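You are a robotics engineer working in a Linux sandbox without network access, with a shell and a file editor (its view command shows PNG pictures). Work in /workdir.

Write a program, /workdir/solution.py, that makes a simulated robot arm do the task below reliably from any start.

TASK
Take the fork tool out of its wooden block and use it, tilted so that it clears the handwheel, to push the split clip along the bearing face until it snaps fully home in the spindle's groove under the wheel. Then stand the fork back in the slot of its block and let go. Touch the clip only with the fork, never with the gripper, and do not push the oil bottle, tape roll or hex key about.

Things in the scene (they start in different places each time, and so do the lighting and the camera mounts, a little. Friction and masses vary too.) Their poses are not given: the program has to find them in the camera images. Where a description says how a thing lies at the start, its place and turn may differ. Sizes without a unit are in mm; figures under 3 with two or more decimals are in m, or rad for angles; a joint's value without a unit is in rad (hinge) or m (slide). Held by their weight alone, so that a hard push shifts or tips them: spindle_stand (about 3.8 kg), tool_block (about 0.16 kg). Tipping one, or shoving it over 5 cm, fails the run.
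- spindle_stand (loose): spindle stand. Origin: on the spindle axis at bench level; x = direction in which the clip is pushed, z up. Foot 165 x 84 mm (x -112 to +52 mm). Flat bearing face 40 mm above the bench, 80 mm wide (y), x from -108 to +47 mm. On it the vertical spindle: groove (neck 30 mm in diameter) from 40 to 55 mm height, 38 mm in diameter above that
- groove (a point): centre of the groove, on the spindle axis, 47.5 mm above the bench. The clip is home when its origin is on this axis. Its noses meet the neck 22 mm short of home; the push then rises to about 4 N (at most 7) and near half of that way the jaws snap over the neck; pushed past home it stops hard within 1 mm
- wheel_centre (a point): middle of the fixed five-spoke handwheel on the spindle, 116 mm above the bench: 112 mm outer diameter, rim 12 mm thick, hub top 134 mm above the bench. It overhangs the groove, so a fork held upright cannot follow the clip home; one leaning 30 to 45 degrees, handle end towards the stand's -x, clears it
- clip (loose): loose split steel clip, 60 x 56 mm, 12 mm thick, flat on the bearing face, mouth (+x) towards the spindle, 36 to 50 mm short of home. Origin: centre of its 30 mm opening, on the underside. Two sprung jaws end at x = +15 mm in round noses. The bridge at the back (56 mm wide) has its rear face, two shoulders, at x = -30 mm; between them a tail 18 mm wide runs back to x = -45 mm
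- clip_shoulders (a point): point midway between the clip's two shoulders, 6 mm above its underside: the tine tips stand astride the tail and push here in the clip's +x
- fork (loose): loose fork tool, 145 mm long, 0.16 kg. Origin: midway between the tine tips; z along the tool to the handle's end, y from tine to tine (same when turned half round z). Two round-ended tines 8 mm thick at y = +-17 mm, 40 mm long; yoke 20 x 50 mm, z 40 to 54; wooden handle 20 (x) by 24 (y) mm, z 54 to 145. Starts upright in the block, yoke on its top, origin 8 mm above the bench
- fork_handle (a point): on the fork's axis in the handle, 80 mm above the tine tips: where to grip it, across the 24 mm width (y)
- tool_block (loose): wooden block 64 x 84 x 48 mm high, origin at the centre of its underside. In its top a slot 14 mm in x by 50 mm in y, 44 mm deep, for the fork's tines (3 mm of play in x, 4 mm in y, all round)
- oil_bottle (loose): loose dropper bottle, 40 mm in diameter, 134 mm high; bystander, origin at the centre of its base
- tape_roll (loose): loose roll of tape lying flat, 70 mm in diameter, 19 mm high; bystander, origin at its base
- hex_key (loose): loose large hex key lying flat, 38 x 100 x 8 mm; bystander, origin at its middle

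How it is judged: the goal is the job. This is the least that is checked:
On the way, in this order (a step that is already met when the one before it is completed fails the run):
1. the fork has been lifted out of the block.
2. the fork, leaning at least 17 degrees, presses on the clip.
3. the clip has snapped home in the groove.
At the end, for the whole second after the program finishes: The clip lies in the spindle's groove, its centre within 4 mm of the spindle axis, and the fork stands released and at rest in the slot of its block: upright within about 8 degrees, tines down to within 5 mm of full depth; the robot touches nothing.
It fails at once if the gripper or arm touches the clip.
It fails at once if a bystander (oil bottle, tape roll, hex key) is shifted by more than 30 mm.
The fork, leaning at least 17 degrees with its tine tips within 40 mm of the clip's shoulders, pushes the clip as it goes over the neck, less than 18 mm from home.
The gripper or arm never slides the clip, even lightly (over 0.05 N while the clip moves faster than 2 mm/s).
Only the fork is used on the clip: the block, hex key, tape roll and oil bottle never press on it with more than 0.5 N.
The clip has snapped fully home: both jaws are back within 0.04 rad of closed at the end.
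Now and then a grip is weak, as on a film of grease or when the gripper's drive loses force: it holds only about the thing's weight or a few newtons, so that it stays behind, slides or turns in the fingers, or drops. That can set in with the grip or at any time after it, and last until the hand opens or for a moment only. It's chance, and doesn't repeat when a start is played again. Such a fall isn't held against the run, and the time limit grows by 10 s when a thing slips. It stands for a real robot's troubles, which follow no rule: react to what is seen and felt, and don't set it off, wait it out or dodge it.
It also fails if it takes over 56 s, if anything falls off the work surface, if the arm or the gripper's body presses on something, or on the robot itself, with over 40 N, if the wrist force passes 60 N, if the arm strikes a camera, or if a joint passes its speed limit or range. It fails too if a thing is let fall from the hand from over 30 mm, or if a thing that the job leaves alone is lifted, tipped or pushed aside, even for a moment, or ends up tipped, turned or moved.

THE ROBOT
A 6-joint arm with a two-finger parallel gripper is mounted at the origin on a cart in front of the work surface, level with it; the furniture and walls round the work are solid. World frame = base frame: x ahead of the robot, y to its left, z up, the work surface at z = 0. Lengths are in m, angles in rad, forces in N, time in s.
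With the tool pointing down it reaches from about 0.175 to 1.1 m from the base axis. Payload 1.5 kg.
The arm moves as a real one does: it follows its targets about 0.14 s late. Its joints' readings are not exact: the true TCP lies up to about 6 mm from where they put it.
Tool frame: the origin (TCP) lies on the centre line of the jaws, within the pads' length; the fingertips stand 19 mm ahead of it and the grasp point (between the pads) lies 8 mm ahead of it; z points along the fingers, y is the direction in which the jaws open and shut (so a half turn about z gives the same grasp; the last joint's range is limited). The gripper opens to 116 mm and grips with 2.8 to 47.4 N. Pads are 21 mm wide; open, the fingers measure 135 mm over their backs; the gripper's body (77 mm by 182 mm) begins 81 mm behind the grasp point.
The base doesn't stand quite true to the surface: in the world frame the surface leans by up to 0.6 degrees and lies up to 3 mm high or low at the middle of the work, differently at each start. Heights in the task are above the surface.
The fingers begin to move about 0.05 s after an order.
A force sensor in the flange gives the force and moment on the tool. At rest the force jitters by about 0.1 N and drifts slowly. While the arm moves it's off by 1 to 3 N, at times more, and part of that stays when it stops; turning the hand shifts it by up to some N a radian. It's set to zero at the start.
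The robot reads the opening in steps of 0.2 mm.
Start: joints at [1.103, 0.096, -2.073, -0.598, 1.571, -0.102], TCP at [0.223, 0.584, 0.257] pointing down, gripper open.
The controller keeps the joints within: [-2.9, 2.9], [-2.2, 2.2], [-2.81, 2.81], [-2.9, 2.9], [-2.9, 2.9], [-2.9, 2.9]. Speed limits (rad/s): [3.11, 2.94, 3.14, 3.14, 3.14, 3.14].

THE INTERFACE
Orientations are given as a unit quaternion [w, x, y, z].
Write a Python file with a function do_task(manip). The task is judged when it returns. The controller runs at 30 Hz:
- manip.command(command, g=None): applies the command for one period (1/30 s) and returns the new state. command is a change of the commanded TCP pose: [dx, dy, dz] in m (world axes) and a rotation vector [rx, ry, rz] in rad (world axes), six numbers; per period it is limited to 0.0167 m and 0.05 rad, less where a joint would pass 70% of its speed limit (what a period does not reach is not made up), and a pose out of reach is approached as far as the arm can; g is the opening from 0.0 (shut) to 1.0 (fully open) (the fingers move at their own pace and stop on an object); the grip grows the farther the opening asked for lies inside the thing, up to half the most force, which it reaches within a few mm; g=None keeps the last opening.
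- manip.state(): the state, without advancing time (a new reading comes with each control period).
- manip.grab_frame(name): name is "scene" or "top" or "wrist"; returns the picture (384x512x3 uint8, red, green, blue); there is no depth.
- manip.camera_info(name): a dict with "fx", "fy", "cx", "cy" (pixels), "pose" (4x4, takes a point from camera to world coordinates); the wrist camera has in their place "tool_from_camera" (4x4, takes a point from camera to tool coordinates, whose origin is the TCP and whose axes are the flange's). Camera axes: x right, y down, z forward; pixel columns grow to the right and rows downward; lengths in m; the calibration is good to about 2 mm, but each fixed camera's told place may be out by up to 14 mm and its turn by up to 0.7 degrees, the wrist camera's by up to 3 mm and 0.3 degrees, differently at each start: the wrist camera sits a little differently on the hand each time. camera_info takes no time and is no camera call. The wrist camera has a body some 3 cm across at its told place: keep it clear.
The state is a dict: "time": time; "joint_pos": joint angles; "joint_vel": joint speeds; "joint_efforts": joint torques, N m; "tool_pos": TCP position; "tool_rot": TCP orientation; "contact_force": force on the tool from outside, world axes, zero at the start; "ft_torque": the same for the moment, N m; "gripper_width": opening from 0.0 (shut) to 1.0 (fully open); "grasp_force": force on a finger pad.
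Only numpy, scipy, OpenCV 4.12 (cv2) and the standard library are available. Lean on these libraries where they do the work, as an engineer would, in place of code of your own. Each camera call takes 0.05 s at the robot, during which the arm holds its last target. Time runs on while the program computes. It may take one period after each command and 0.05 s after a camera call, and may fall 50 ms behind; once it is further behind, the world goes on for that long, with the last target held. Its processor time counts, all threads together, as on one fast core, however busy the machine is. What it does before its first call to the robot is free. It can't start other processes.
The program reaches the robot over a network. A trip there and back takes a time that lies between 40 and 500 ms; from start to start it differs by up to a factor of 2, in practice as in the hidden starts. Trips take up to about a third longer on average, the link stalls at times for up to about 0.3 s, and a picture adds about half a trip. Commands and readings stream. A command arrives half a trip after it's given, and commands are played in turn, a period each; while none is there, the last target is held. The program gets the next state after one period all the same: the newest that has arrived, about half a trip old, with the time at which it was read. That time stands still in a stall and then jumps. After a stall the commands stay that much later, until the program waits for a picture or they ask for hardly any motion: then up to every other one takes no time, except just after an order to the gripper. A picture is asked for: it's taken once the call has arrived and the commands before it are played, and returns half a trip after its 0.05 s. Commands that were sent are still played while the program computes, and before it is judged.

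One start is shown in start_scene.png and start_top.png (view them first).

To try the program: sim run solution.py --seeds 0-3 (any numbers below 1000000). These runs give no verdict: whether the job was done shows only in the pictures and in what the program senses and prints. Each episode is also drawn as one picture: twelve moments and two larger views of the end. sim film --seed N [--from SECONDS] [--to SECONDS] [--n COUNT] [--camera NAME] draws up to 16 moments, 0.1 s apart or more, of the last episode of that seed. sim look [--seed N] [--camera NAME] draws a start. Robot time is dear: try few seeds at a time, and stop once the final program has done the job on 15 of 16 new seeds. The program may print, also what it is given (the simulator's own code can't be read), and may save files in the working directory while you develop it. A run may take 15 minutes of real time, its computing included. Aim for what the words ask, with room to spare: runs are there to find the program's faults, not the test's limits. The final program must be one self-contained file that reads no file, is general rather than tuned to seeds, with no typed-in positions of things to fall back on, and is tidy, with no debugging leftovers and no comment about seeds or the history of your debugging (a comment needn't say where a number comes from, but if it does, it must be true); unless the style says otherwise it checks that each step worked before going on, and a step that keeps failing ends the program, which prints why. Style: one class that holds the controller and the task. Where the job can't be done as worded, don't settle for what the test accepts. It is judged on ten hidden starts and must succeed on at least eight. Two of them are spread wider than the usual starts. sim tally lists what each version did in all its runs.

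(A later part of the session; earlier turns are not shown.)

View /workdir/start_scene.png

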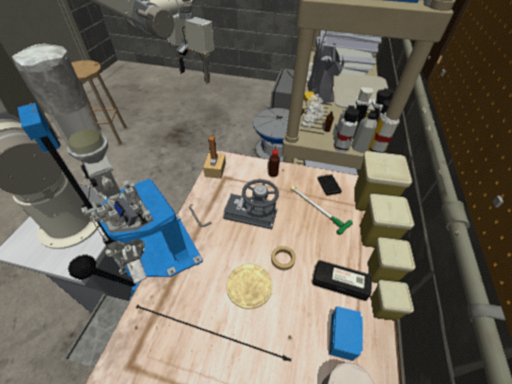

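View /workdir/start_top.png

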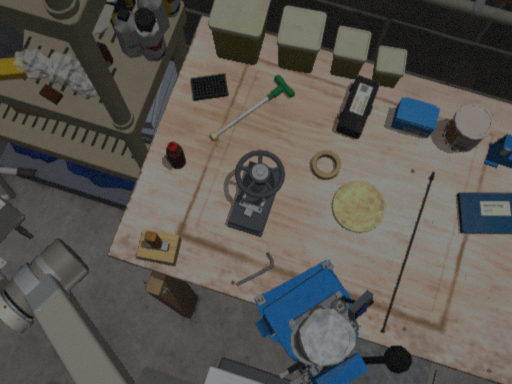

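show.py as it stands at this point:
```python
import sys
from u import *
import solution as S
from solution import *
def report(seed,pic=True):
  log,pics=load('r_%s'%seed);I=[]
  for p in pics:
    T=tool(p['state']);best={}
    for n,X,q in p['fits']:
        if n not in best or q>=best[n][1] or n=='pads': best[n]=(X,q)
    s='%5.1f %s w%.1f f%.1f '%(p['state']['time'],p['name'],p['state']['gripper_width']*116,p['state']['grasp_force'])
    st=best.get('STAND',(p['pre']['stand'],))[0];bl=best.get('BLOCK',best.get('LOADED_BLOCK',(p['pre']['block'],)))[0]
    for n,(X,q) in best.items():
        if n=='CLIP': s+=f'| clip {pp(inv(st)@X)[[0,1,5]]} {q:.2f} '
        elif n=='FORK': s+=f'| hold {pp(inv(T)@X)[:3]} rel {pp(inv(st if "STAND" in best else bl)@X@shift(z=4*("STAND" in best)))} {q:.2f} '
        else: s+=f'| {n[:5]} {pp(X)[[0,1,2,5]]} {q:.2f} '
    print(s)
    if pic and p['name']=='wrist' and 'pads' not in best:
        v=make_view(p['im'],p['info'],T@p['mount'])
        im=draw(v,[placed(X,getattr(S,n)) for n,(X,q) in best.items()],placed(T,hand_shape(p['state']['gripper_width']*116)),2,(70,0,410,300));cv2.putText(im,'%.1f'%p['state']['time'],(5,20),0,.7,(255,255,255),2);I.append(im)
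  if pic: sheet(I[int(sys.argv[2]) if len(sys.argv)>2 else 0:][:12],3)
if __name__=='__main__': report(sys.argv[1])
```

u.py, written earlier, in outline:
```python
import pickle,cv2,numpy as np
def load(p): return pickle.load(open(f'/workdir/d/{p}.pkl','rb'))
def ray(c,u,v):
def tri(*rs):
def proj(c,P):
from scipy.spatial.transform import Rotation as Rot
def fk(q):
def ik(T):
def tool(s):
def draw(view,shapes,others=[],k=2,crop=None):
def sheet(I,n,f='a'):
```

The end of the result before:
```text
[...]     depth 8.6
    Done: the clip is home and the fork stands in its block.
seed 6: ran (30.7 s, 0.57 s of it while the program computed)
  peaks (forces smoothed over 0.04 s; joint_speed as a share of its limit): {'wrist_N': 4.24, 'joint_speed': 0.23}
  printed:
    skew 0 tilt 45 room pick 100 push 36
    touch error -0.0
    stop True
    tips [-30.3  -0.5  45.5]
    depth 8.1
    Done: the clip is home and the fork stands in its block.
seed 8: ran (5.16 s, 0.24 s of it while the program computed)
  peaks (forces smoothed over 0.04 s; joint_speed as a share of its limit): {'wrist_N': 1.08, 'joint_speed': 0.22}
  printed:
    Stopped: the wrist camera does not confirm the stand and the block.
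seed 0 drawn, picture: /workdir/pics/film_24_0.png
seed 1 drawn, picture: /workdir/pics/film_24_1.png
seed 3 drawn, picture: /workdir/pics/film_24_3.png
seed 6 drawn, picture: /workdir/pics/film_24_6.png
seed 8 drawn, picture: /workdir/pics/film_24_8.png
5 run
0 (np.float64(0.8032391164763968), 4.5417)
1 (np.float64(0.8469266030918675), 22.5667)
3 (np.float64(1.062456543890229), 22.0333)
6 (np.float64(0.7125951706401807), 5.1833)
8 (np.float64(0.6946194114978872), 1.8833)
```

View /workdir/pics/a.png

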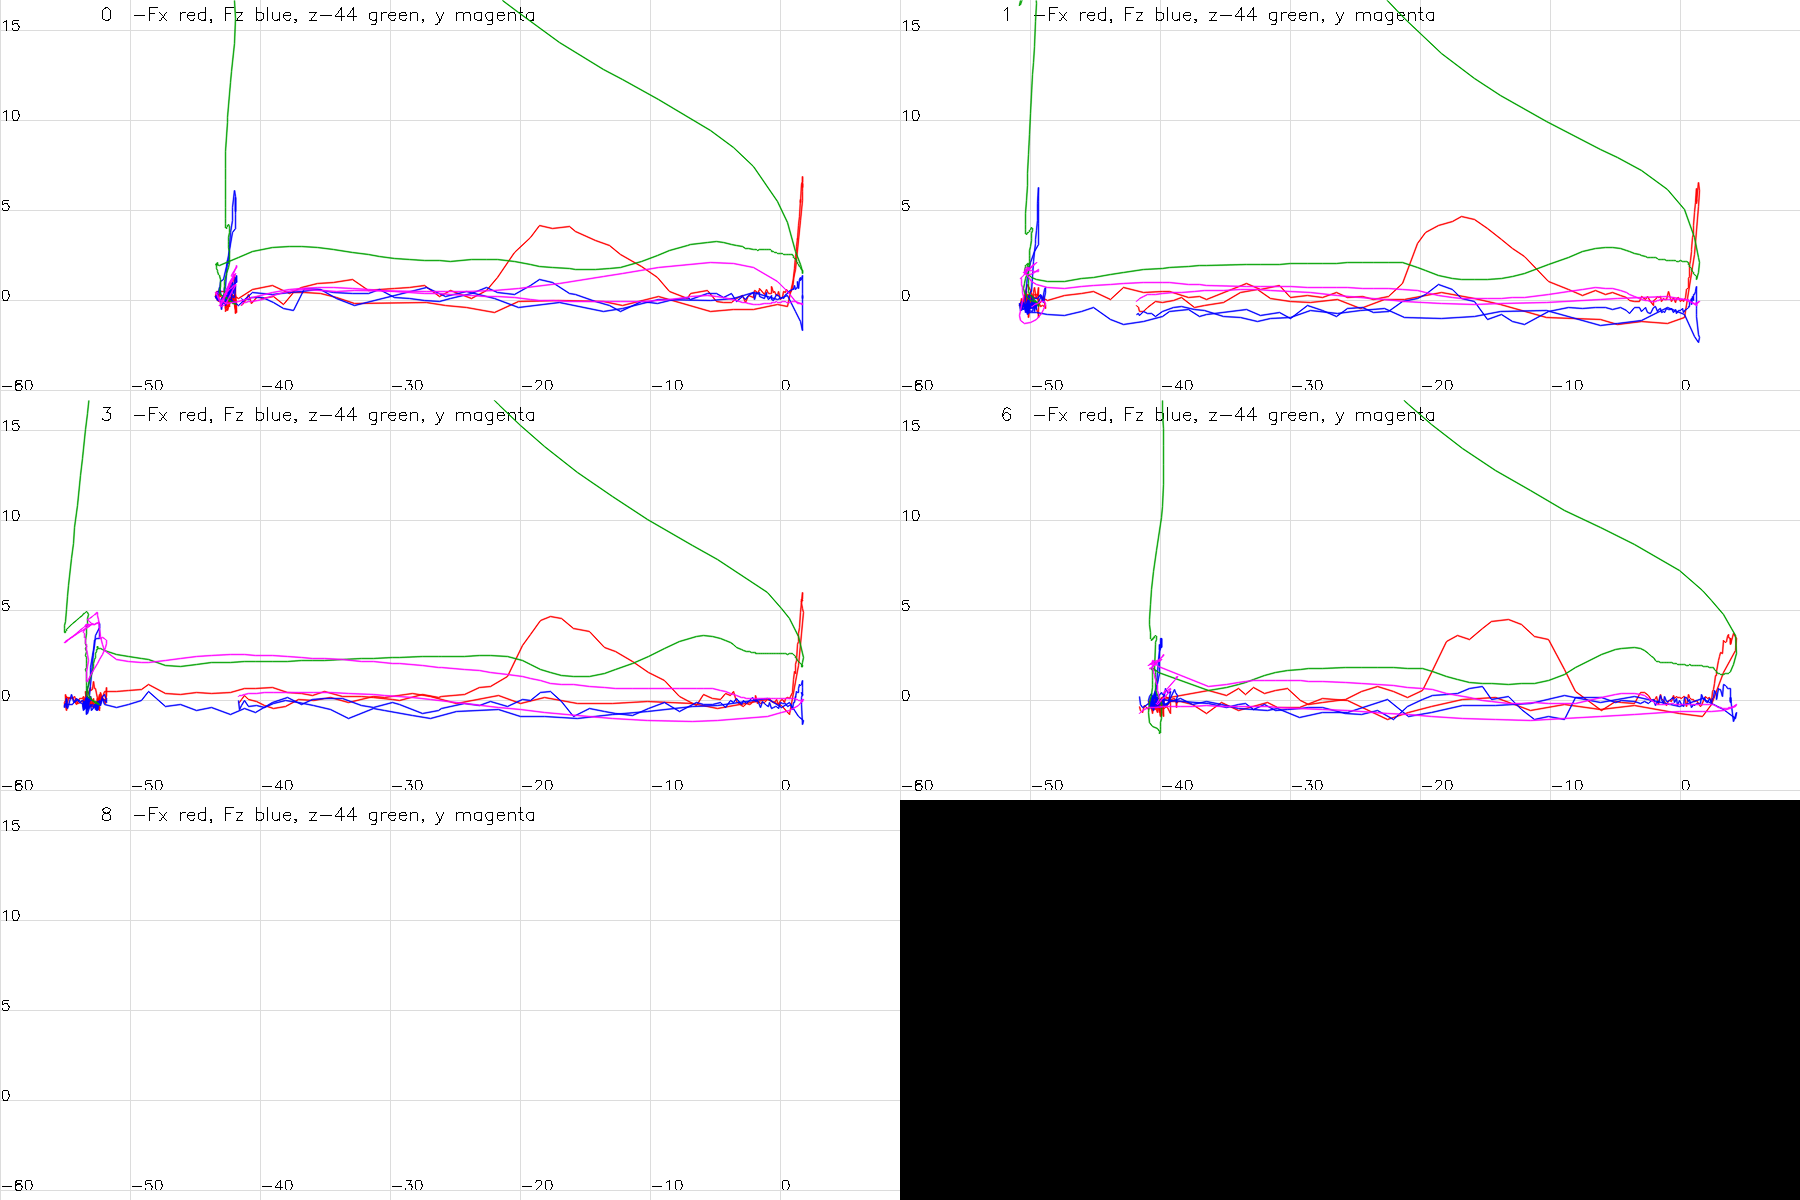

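```bash
cd /workdir; for s in 0 1 3 8 6; do python3 show.py $s; done; python3 -c "
from u import *
sheet([load('r_%d'%s)[1][2]['im'][:,:,::-1] for s in (0,1,3,6,8,9)],3,'b')"
```

View /workdir/pics/a.png

View /workdir/pics/b.png

```text
  0.1 wrist w115.9 f0.0 | pads [-0.   0.  -0.1  0. ] 0.94 
  0.3 top w115.9 f0.0 | STAND [560.8 213.1   0.  -19.7] 0.95 | LOADE [492.8 403.9  -0.  -22.4] 0.89 
  3.4 wrist w115.9 f0.0 | LOADE [484.2 403.6  10.4 -22.6] 0.84 | STAND [552.9 214.5   8.4 -19.6] 0.87 | clip [-36.7   2.4   1.8] 0.81 
  5.7 wrist w52.0 f0.0 | LOADE [484.1 404.8   8.2 -22.6] 0.96 | hold [ 36.3  -0.9 104.6] rel [-0.  -0.2  8.  -0.   0.   0. ] 0.96 
  8.3 wrist w19.8 f23.7 | hold [ 36.9  -0.5 103.5] rel [ 0.1  0.5 67.7  0.3 -0.1  0.3] 0.96 | BLOCK [484.1 404.9   8.3 -22.7] 0.97 
 10.3 wrist w19.8 f23.7 | hold [ 35.9  -0.8 104.8] rel [-75.9   0.1  81.7  -0.3 -32.9  -0.4] 0.92 | STAND [553.1 214.7   6.9 -19.4] 0.83 | clip [-37.    2.8   2.7] 0.96 
 19.1 wrist w19.8 f23.7 | hold [ 36.   -0.8 104.6] rel [-75.5  -1.9  79.1  -0.4 -33.   -0.2] 0.91 | STAND [553.2 214.9   7.  -19.4] 0.81 | clip [ 1.9  0.7 -0.9] 0.80 
 21.2 wrist w19.8 f23.7 | hold [ 36.9  -0.5 103.6] rel [-0.6 -0.4 68.1  0.1 -0.   0.1] 0.96 | BLOCK [484.5 404.9   8.4 -22.6] 0.96 
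 25.7 wrist w52.0 f0.0 | LOADE [484.3 404.8   8.4 -22.5] 0.96 | hold [ 47.6  -0.7 131.9] rel [ 0.1 -0.   8.  -0.   0.  -0.2] 0.97 
  0.1 wrist w115.9 f0.0 | pads [-0.1  0.  -0.1  0. ] 0.94 
  0.3 top w115.9 f0.0 | STAND [455.8 264.7   0.   10.6] 0.93 | LOADE [484.3 409.2  -0.    2.4] 0.99 
  3.2 wrist w115.9 f0.0 | LOADE [499.6 391.9  -0.6   1.6] 0.88 | STAND [469.8 248.3   3.9  12.6] 0.93 | clip [-44.9  -0.1  -1.4] 1.00 
  5.9 wrist w52.0 f0.0 | LOADE [497.9 394.4   4.6   1.8] 0.97 | hold [57.2 -1.8 84.3] rel [-0.  -0.3  8.   0.   0.  -0.2] 0.96 
  9.6 wrist w19.8 f23.7 | hold [58.7 -0.1 88.9] rel [-0.8  0.6 67.7  0.6 -0.1 -0.5] 0.85 | BLOCK [498.1 394.3   4.7   1.8] 0.98 
 12.5 wrist w19.8 f23.7 | hold [58.1 -0.2 90.5] rel [-83.5  -1.6  78.4  -0.  -33.1  -0.5] 0.85 | STAND [468.6 249.3   4.5  13. ] 0.73 | clip [-44.1   0.2  -2. ] 0.92 
 21.5 wrist w19.8 f23.7 | hold [58.7 -0.2 89.9] rel [-75.5  -1.2  78.3   0.3 -33.    0. ] 0.93 | STAND [468.4 249.2   4.6  12.9] 0.75 | clip [ 2.6  0.2 -0.6] 0.64 
 24.4 wrist w19.8 f23.7 | hold [58.8 -0.2 89. ] rel [-1.  -0.3 67.4  0.2  0.  -0. ] 0.84 | BLOCK [498.4 394.5   4.8   1.9] 1.00 
 29.0 wrist w52.0 f0.0 | LOADE [498.1 394.2   4.7   2. ] 0.98 | hold [ 76.5   0.4 113.2] rel [0.1 0.1 8.  0.  0.  0.4] 0.96 
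  0.1 wrist w115.9 f0.0 | pads [-0.   0.  -0.1  0. ] 0.96 
  0.3 top w115.9 f0.0 | STAND [630.  160.    0.    0.5] 0.91 | LOADE [544.9 287.8  -0.    0.4] 0.99 
  4.0 wrist w115.9 f0.0 | LOADE [548.2 298.2   4.2   0.7] 0.91 | STAND [632.8 168.8   4.1  -0.3] 0.87 | clip [-46.7   0.2  -4.3] 0.86 
  6.2 wrist w52.0 f0.0 | LOADE [548.4 299.4   2.9   0.4] 0.92 | hold [52.6 -0.6 95.9] rel [-0.1 -0.2  8.   0.   0.  -0.6] 0.95 
  8.7 wrist w19.8 f23.7 | hold [52.7 -0.4 96.6] rel [ 0.6 -0.8 66.2  0.4  0.3 -0.4] 0.86 | BLOCK [547.9 299.4   3.    0.5] 0.83 
 10.9 wrist w19.8 f23.7 | hold [53.2 -0.2 96.5] rel [-86.    4.1  82.2   0.6 -32.8  -0.2] 0.83 | STAND [633.2 168.5   2.7  -0.1] 0.68 | clip [-47.5  -0.1  -5.7] 0.93 
 21.0 wrist w19.8 f23.7 | hold [53.  -0.3 96.7] rel [-75.6  -0.1  78.7   0.2 -32.9   0.1] 0.82 | STAND [633.2 168.6   3.   -0.1] 0.69 | clip [2.1 0.7 0. ] 0.59 
 23.4 wrist w19.8 f23.7 | hold [52.8 -0.4 97.1] rel [-0.4 -0.4 67.4  0.2 -0.   0.4] 0.87 | BLOCK [548.1 299.5   3.1   0.4] 0.92 
 27.7 wrist w52.0 f0.0 | LOADE [547.9 299.1   2.1   0.5] 0.94 | hold [ 69.   -0.4 123.8] rel [ 0.1  0.4  8.   0.   0.  -0.7] 0.92 
  0.1 wrist w115.9 f0.0 | pads [-0.   0.  -0.1  0. ] 0.96 
  0.3 top w115.9 f0.0 | STAND [652.9 128.4   0.    6.6] 0.90 | LOADE [367.1 365.7  -0.  -10.2] 0.99 
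  3.8 wrist w115.9 f0.0 | LOADE [405.4 347.3  -0.2 -13.3] 0.10 | STAND [689.1 124.4  -1.7  10.1] 0.13 
  0.1 wrist w115.9 f0.0 | pads [-0.   0.  -0.1  0. ] 0.94 
  0.4 top w115.9 f0.0 | STAND [563.9  80.7   0.   -7.1] 0.85 | LOADE [425.2 376.2  -0.   15.2] 0.90 
  3.7 wrist w115.9 f0.0 | LOADE [430.  378.1   8.4  16.5] 0.93 | STAND [565.9  82.9   7.7  -7.4] 0.92 | clip [-34.    1.   -2.4] 0.87 
  6.4 wrist w52.0 f0.0 | LOADE [429.5 380.2   7.8  16.1] 0.94 | hold [74.  -0.5 77.4] rel [-0.1 -0.5  8.   0.   0.  -0.4] 0.95 
  9.0 wrist w19.8 f23.7 | hold [74.2 -0.1 75.4] rel [ 0.2  1.5 68.1  0.6 -0.3 -0.3] 0.98 | BLOCK [428.9 379.8   8.   16.4] 0.92 
 11.9 wrist w19.8 f23.7 | hold [73.9 -0.2 76.8] rel [-72.4   0.2  80.2  -0.3 -32.9   0.5] 0.93 | STAND [565.5  84.1   6.6  -7.6] 0.78 | clip [-34.7   0.1  -3.1] 1.00 
 21.9 wrist w19.8 f18.3 | hold [72.8 -0.6 74.7] rel [-76.9  -1.6  80.1   0.9 -32.8   0. ] 0.92 | STAND [565.6  84.5   6.8  -7.5] 0.77 | clip [ 2.3 -0.4 -0.1] 0.71 
 24.9 wrist w19.8 f18.3 | hold [73.1 -0.4 73.8] rel [-0.3  0.5 67.9  0.4 -0.   0.1] 0.99 | BLOCK [429.  380.2   8.1  16.4] 0.92 
 29.3 wrist w52.0 f0.0 | LOADE [428.9 380.1   7.8  16.5] 0.95 | hold [95.1  0.1 94.1] rel [ 0.  -0.5  8.   0.   0.  -0.4] 0.96
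```

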